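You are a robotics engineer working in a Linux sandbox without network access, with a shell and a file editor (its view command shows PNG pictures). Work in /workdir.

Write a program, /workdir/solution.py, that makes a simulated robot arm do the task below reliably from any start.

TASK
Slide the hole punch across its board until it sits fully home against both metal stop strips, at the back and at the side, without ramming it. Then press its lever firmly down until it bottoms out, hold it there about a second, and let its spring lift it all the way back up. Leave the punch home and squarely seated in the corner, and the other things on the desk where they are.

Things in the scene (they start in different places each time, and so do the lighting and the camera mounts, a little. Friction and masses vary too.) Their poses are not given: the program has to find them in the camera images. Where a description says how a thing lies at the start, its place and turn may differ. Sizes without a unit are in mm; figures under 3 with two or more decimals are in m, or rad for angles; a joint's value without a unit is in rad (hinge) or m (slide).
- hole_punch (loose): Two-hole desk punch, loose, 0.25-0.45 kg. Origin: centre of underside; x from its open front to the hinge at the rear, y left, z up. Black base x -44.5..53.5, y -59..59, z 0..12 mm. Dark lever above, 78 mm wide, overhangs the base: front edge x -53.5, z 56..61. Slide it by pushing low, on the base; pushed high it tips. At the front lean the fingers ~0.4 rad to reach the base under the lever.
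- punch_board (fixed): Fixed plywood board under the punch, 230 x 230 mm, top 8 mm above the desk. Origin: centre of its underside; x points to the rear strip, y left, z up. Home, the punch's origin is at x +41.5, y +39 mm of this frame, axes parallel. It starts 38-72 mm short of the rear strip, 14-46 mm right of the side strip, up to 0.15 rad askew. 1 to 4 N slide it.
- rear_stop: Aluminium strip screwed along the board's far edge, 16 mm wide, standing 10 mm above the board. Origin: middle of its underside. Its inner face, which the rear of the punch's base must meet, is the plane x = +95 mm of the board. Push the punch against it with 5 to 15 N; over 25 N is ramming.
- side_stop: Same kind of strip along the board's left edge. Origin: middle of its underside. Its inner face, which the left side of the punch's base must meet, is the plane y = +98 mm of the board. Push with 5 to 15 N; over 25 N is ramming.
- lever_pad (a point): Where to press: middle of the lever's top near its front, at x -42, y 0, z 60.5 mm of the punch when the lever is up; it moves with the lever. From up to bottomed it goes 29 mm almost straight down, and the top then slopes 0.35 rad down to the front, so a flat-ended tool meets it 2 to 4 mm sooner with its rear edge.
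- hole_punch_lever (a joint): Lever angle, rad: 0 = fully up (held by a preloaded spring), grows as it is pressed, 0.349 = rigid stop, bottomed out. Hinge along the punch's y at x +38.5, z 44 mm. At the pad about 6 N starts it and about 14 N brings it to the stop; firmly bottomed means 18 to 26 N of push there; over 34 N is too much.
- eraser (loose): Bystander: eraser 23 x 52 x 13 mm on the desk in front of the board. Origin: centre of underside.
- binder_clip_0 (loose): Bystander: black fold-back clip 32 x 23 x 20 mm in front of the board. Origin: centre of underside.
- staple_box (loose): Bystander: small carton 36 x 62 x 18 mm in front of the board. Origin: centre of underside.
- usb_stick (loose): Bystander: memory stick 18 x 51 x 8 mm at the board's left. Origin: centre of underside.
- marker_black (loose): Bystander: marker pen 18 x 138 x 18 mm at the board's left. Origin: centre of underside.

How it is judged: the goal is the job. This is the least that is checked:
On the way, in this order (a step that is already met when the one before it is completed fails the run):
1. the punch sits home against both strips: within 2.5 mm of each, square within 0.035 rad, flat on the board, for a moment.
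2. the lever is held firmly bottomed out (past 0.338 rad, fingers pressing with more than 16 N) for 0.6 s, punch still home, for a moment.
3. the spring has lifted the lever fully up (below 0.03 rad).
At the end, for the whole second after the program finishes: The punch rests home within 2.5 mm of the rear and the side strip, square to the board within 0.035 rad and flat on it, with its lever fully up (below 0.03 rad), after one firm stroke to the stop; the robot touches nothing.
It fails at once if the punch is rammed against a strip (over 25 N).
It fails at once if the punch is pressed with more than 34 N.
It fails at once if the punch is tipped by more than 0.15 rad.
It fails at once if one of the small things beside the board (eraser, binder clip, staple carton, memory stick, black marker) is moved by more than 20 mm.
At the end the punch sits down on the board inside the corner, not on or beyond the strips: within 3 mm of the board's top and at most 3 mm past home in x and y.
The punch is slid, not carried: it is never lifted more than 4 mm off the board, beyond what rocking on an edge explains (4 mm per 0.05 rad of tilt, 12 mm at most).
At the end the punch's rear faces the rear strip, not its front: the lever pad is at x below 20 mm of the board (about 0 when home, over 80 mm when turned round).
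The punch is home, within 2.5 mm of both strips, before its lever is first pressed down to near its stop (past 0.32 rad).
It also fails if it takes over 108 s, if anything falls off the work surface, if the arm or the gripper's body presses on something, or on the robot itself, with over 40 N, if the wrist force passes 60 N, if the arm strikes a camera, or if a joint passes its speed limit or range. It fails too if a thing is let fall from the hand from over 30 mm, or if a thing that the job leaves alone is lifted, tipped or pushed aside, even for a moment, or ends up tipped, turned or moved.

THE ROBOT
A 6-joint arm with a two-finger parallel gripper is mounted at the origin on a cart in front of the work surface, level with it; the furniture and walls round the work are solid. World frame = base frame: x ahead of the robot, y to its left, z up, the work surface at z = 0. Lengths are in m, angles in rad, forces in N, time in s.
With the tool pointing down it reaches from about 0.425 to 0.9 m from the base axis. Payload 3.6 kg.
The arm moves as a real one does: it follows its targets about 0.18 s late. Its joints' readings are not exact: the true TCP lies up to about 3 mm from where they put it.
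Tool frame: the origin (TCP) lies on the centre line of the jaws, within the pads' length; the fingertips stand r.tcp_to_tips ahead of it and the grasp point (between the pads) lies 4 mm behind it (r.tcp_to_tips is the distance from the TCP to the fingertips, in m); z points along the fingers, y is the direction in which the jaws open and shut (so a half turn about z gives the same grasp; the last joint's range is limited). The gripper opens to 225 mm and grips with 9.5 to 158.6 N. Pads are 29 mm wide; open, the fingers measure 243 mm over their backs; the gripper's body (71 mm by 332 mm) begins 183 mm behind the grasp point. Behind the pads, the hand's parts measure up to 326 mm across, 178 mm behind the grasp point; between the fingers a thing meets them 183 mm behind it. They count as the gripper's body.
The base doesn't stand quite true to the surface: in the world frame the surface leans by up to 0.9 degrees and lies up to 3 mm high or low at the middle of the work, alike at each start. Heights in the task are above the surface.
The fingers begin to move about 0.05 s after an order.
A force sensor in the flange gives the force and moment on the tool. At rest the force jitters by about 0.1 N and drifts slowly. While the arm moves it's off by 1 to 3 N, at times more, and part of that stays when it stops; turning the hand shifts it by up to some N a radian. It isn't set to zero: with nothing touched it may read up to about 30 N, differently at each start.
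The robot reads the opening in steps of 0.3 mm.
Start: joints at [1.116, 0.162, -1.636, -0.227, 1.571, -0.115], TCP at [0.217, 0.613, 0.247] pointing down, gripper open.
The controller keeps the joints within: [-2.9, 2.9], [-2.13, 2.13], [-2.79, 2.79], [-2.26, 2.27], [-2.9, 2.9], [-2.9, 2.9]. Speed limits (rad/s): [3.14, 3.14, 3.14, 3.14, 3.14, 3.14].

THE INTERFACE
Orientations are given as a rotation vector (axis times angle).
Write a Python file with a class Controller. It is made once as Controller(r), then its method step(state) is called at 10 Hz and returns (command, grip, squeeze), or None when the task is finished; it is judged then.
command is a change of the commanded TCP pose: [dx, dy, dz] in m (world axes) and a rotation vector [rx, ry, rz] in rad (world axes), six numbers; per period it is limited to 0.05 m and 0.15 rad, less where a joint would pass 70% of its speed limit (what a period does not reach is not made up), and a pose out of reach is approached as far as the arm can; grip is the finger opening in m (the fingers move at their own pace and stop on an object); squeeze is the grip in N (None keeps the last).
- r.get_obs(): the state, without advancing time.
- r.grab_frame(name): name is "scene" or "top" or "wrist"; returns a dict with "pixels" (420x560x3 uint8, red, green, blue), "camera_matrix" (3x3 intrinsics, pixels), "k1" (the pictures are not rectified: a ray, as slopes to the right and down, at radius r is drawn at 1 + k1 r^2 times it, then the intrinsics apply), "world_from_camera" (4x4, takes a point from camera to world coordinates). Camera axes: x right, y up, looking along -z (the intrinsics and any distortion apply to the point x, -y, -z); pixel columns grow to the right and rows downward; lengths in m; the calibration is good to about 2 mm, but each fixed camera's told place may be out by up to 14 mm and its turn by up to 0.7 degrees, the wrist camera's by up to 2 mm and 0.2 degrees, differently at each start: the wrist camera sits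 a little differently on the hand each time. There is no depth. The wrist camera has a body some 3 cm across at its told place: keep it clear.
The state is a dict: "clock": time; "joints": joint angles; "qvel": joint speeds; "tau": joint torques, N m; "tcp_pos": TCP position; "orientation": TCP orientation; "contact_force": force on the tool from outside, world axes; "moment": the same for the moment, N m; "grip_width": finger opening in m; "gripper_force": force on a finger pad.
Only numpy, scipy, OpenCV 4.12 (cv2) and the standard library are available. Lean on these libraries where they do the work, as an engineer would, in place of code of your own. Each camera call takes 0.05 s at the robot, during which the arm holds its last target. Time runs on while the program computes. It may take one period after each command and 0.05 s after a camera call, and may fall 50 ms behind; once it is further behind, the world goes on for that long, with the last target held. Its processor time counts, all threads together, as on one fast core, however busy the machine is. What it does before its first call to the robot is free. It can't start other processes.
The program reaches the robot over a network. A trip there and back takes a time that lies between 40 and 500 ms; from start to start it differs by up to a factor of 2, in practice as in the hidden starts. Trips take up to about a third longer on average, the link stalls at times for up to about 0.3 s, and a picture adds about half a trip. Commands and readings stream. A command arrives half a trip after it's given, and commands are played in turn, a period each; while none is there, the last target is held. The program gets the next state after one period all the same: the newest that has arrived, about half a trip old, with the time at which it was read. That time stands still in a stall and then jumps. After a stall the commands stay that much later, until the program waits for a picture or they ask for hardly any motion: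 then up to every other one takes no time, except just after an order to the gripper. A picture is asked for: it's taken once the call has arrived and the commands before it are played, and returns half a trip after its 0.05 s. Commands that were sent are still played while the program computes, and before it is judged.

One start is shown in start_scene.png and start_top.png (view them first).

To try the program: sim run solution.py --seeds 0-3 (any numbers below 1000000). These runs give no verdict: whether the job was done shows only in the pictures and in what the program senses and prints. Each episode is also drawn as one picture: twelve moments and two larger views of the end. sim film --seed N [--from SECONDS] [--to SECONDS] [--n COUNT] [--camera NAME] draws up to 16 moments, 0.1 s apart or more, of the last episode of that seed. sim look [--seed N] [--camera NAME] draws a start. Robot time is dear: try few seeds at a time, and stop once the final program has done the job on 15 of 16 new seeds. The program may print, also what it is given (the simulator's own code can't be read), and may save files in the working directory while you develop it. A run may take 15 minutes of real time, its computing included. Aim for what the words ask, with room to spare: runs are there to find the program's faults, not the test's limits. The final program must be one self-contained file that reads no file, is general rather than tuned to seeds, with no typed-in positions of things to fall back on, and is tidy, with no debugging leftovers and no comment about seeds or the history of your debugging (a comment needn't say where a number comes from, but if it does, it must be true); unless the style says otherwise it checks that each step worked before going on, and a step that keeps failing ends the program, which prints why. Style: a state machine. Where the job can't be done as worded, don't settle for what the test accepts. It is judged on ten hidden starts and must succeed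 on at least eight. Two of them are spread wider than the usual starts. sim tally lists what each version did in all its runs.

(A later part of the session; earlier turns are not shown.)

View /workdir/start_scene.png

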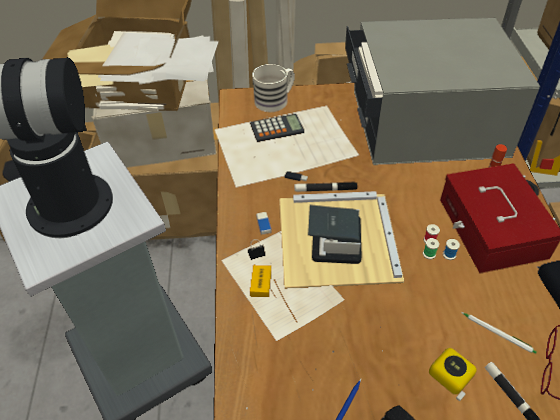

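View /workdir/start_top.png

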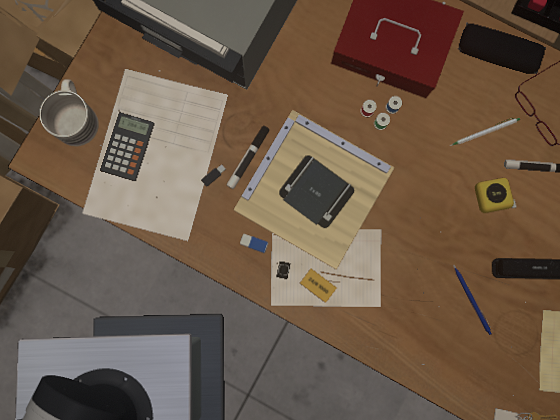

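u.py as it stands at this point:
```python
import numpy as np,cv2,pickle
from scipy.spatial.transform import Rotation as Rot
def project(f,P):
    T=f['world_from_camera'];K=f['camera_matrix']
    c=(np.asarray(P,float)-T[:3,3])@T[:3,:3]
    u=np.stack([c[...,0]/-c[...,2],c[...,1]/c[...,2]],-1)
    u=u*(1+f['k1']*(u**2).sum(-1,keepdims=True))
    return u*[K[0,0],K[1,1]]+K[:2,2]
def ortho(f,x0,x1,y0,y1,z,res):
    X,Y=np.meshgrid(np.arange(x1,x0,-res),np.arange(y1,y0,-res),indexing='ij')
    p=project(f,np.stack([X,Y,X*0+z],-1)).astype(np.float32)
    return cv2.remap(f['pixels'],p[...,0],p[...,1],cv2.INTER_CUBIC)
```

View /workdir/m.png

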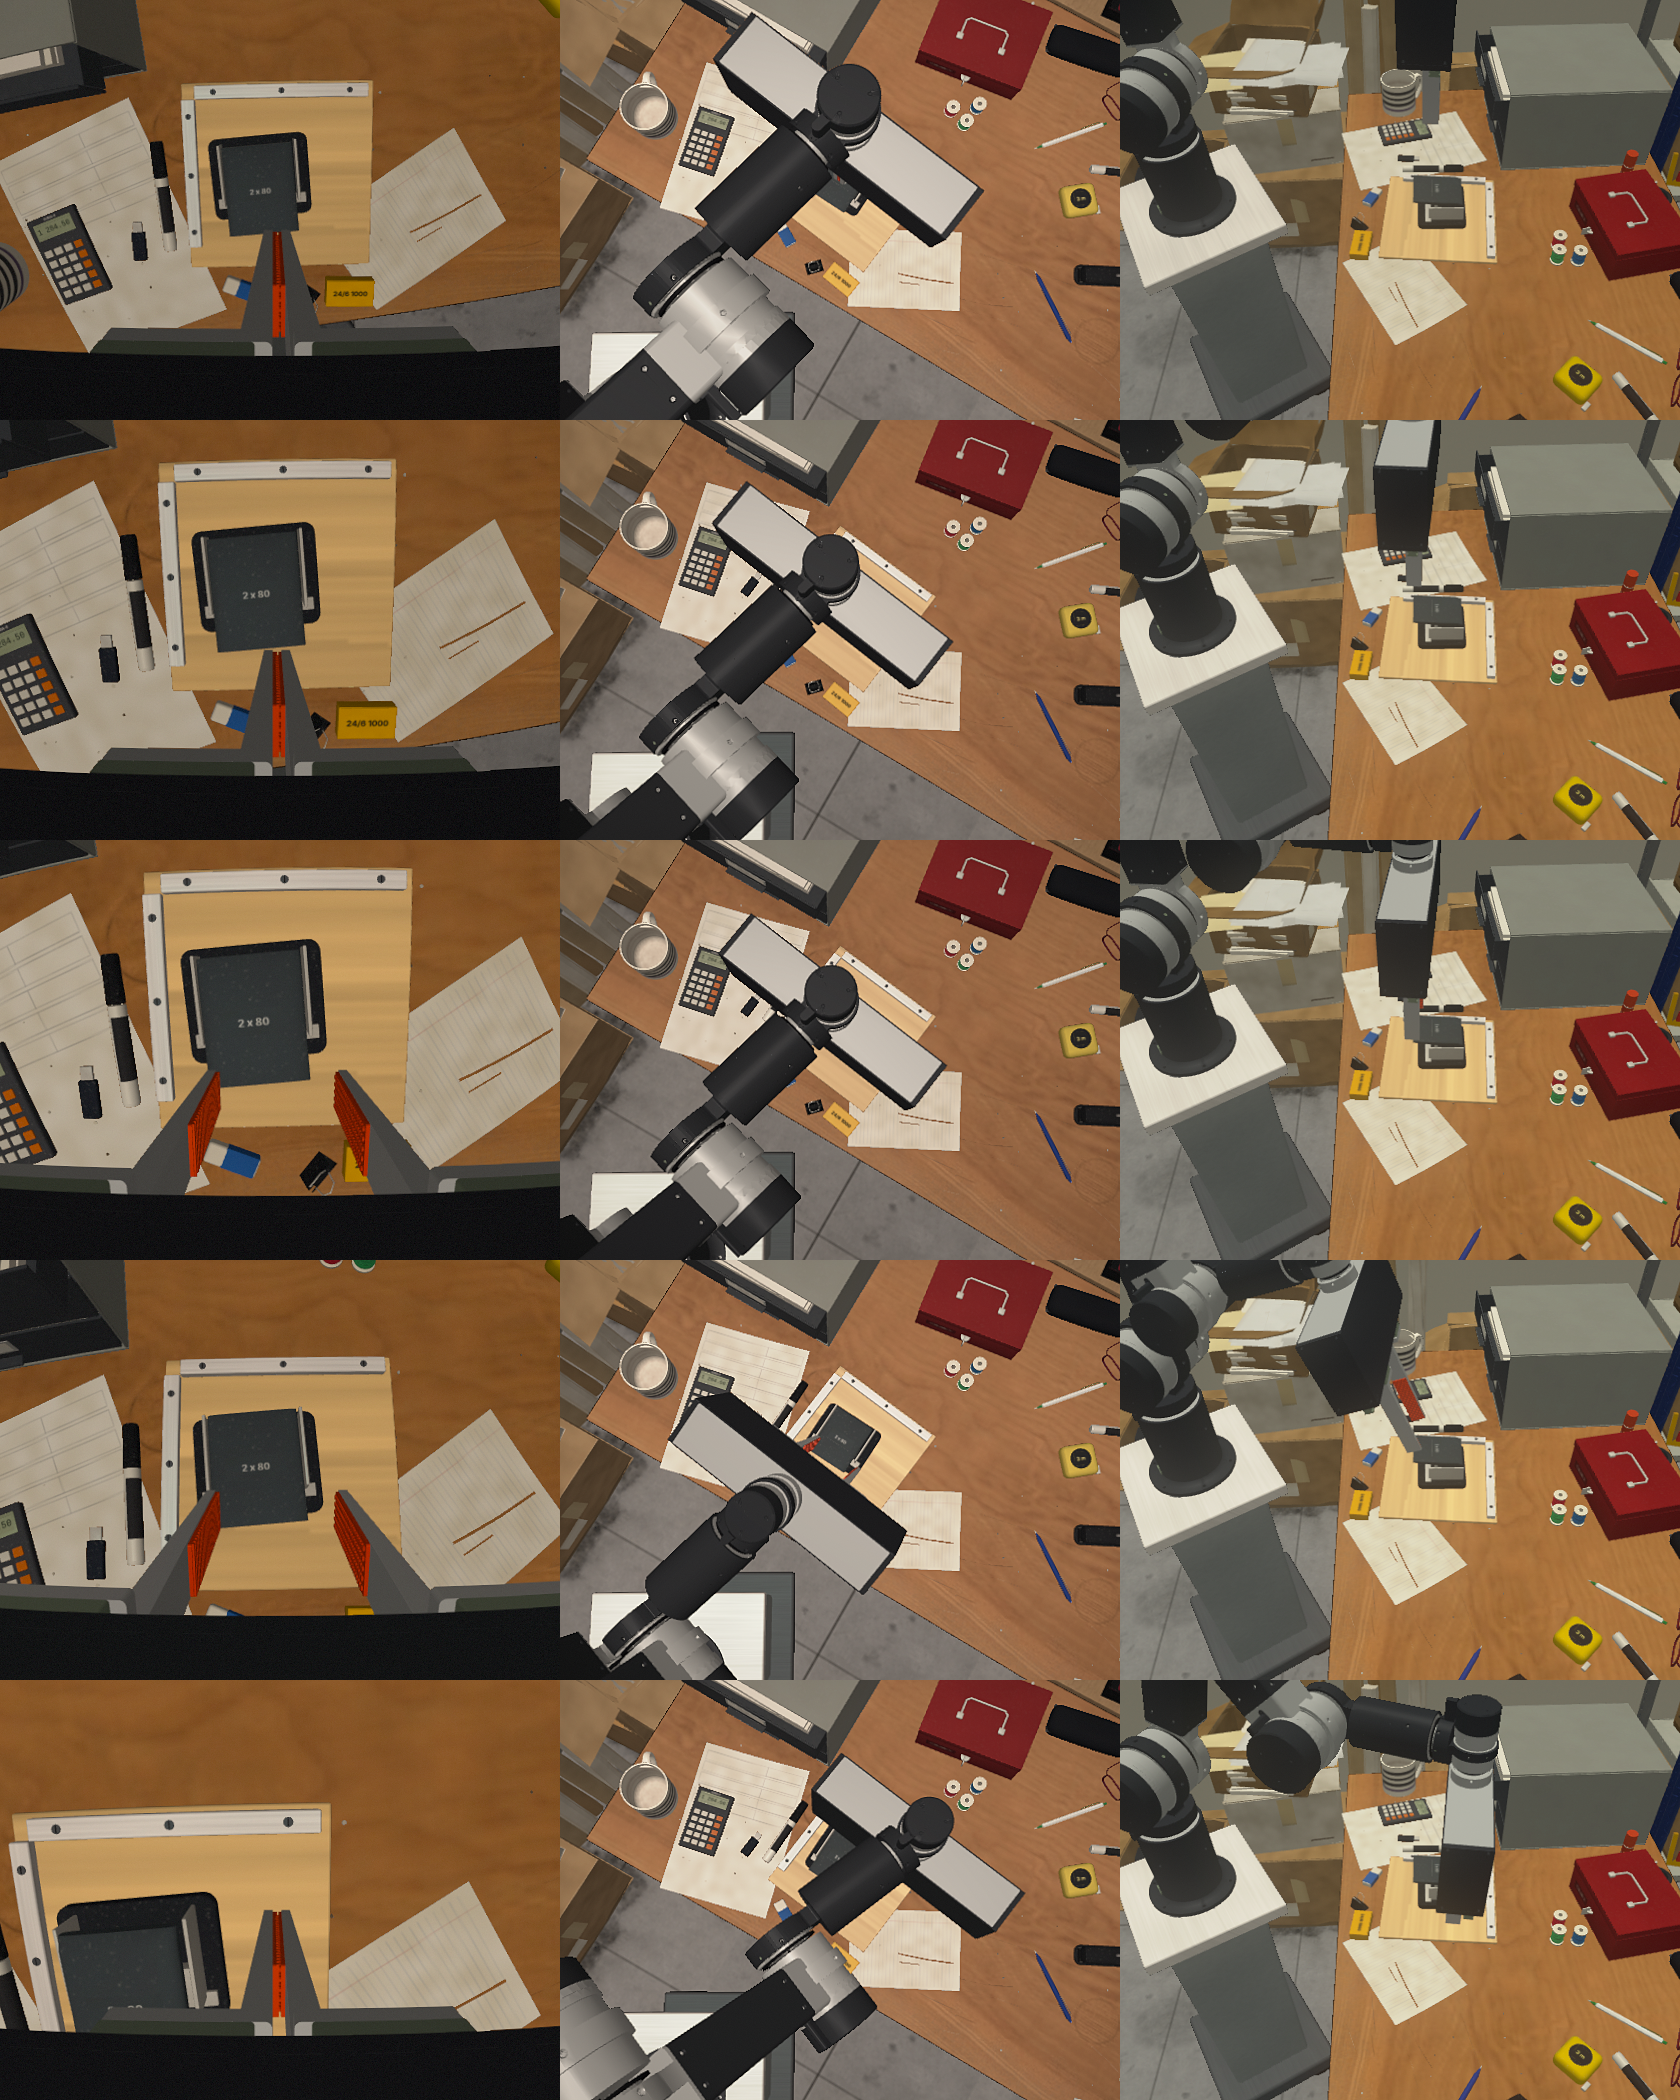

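```bash
cd /workdir; cat > fk.py <<'E'
from u import *
from scipy.optimize import least_squares
np.set_printoptions(suppress=True,linewidth=200,precision=4)
log,fr=pickle.load(open('d/e1.pkl','rb'))
Q=np.array([l[0]['joints'] for l in log]);P=np.array([l[0]['tcp_pos'] for l in log]);RR=Rot.from_rotvec([l[0]['orientation'] for l in log])
def fk(q,a):
    q=np.atleast_2d(q)
    Rz=lambda t:Rot.from_rotvec(np.outer(t,[0,0,1]));Ry=lambda t:Rot.from_rotvec(np.outer(t,[0,1,0]))
    R=Rz(q[:,0]);p=R.apply([0,a[6],a[0]])
    R=R*Ry(q[:,1]);p=p+R.apply([0,0,a[1]])
    R=R*Ry(-q[:,2]);p=p+R.apply([a[5],0,a[2]])
    R=R*Ry(q[:,3]);p=p+R.apply([0,0,a[3]])
    R=R*Rz(np.pi/2-q[:,4]if S>0 else q[:,4]-np.pi/2)*Ry(np.full(len(q),np.pi/2));p=p+R.apply([0,0,a[4]])
    return p,R*Rz(q[:,5]+np.pi)
for S in (1,-1):
    s=least_squares(lambda a:(fk(Q,a)[0]-P).ravel(),[.2,.4,.4,.1,.4,0,0]);a=s.x
    print(S,a,np.abs(s.fun).max(),(fk(Q,a)[1].inv()*RR).magnitude().max())
    if np.abs(s.fun).max()<.002: break
def ori(yaw,lean=0): return Rot.from_euler('z',yaw)*Rot.from_euler('y',-lean)*Rot.from_euler('x',np.pi)
def ik(p,R):
    s=least_squares(lambda q:np.r_[fk(q,a)[0][0]-p,(fk(q,a)[1]*R.inv()).as_rotvec()[0]],Q[100]);return s.x
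if __name__=='__main__':
  for lean in (0,.2,.4):
    for z in (.02,.12,.25):
      for r in (.34,.38,.42,.46,.5): print(lean,z,r,ik([r,0,z],ori(0,lean)).round(2))
E
python fk.py; python -c "
from u import *
log,fr=pickle.load(open('d/e1.pkl','rb'))
a=cv2.resize(fr['c'][0]['wrist']['pixels'][10:350,120:440],None,fx=3.5,fy=3.5,interpolation=cv2.INTER_CUBIC)
b=cv2.resize(fr['f'][0]['wrist']['pixels'][80:420,20:340],None,fx=3.5,fy=3.5,interpolation=cv2.INTER_CUBIC)
cv2.imwrite('m.png',np.hstack([a,b])[...,::-1])"
```

View /workdir/m.png

```text
1 [ 0.2157  0.3892  0.3299  0.2467  0.2967 -0.0156  0.0753] 0.045069940286283305 0.14651768550141717
-1 [ 0.2799  0.4294  0.3445  0.2409  0.3798 -0.      0.0748] 4.163336342344337e-16 1.1934324079337675e-15
0 0.02 0.34 [-0.22 -0.17 -2.82 -1.08  1.57 -0.22]
0 0.02 0.38 [-0.2  -0.05 -2.73 -1.11  1.57 -0.2 ]
0 0.02 0.42 [-0.18  0.05 -2.64 -1.11  1.57 -0.18]
0 0.02 0.46 [-0.16  0.13 -2.54 -1.09  1.57 -0.16]
0 0.02 0.5 [-0.15  0.2  -2.43 -1.06  1.57 -0.15]
0 0.12 0.34 [-0.22 -0.54 -2.56 -0.45  1.57 -0.22]
0 0.12 0.38 [-0.2  -0.39 -2.5  -0.54  1.57 -0.2 ]
0 0.12 0.42 [-0.18 -0.26 -2.43 -0.6   1.57 -0.18]
0 0.12 0.46 [-0.16 -0.15 -2.36 -0.64  1.57 -0.16]
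0 0.12 0.5 [-0.15 -0.05 -2.27 -0.65  1.57 -0.15]
0 0.25 0.34 [-0.22 -0.63 -2.19  0.01  1.57 -0.22]
0 0.25 0.38 [-0.2  -0.52 -2.16 -0.07  1.57 -0.2 ]
0 0.25 0.42 [-0.18 -0.41 -2.11 -0.13  1.57 -0.18]
0 0.25 0.46 [-0.16 -0.3  -2.05 -0.18  1.57 -0.16]
0 0.25 0.5 [-0.15 -0.2  -1.98 -0.21  1.57 -0.15]
0.2 0.02 0.34 [-0.28  0.28 -3.14 -2.03  1.63 -0.28]
0.2 0.02 0.38 [-0.25  0.48 -3.08 -2.18  1.62 -0.24]
0.2 0.02 0.42 [-0.22  1.67 -3.36 -3.65  1.61 -0.21]
0.2 0.02 0.46 [-0.2   0.3  -2.8  -1.73  1.61 -0.19]
0.2 0.02 0.5 [-0.18  0.33 -2.69 -1.64  1.61 -0.17]
0.2 0.12 0.34 [-0.29 -0.76 -2.76 -0.63  1.63 -0.28]
0.2 0.12 0.38 [-0.25 -0.54 -2.74 -0.83  1.62 -0.24]
0.2 0.12 0.42 [-0.22 -0.36 -2.69 -0.95  1.61 -0.21]
0.2 0.12 0.46 [-0.2  -0.22 -2.62 -1.03  1.61 -0.19]
0.2 0.12 0.5 [-0.18 -0.1  -2.53 -1.06  1.61 -0.17]
0.2 0.25 0.34 [-0.29 -0.86 -2.38 -0.14  1.63 -0.28]
0.2 0.25 0.38 [-0.25 -0.72 -2.37 -0.27  1.62 -0.24]
0.2 0.25 0.42 [-0.22 -0.59 -2.34 -0.37  1.61 -0.21]
0.2 0.25 0.46 [-0.2  -0.46 -2.29 -0.46  1.61 -0.19]
0.2 0.25 0.5 [-0.18 -0.34 -2.24 -0.52  1.61 -0.17]
0.4 0.02 0.34 [-0.51 -1.51 -3.14 -0.42  1.77 -0.47]
0.4 0.02 0.38 [-0.53 -1.53 -3.14 -0.41  1.78 -0.49]
0.4 0.02 0.42 [-0.23  1.51 -3.14 -3.46  1.66 -0.22]
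0.4 0.02 0.46 [-0.24  1.59 -3.14 -3.55  1.66 -0.22]
0.4 0.02 0.5 [-0.21  0.9  -2.92 -2.63  1.65 -0.2 ]
0.4 0.12 0.34 [-0.4   0.19 -3.34 -2.33  1.72 -0.37]
0.4 0.12 0.38 [-0.33 -0.54 -3.   -1.27  1.7  -0.3 ]
0.4 0.12 0.42 [-0.28 -0.2  -2.97 -1.59  1.68 -0.26]
0.4 0.12 0.46 [-0.24 -0.04 -2.9  -1.68  1.66 -0.22]
0.4 0.12 0.5 [-0.21  0.06 -2.8  -1.68  1.65 -0.2 ]
0.4 0.25 0.34 [-0.4  -1.13 -2.56 -0.23  1.72 -0.37]
0.4 0.25 0.38 [-0.33 -0.94 -2.58 -0.44  1.7  -0.3 ]
0.4 0.25 0.42 [-0.28 -0.76 -2.57 -0.63  1.68 -0.26]
0.4 0.25 0.46 [-0.24 -0.59 -2.54 -0.77  1.66 -0.22]
0.4 0.25 0.5 [-0.21 -0.44 -2.5  -0.88  1.65 -0.2 ]
```

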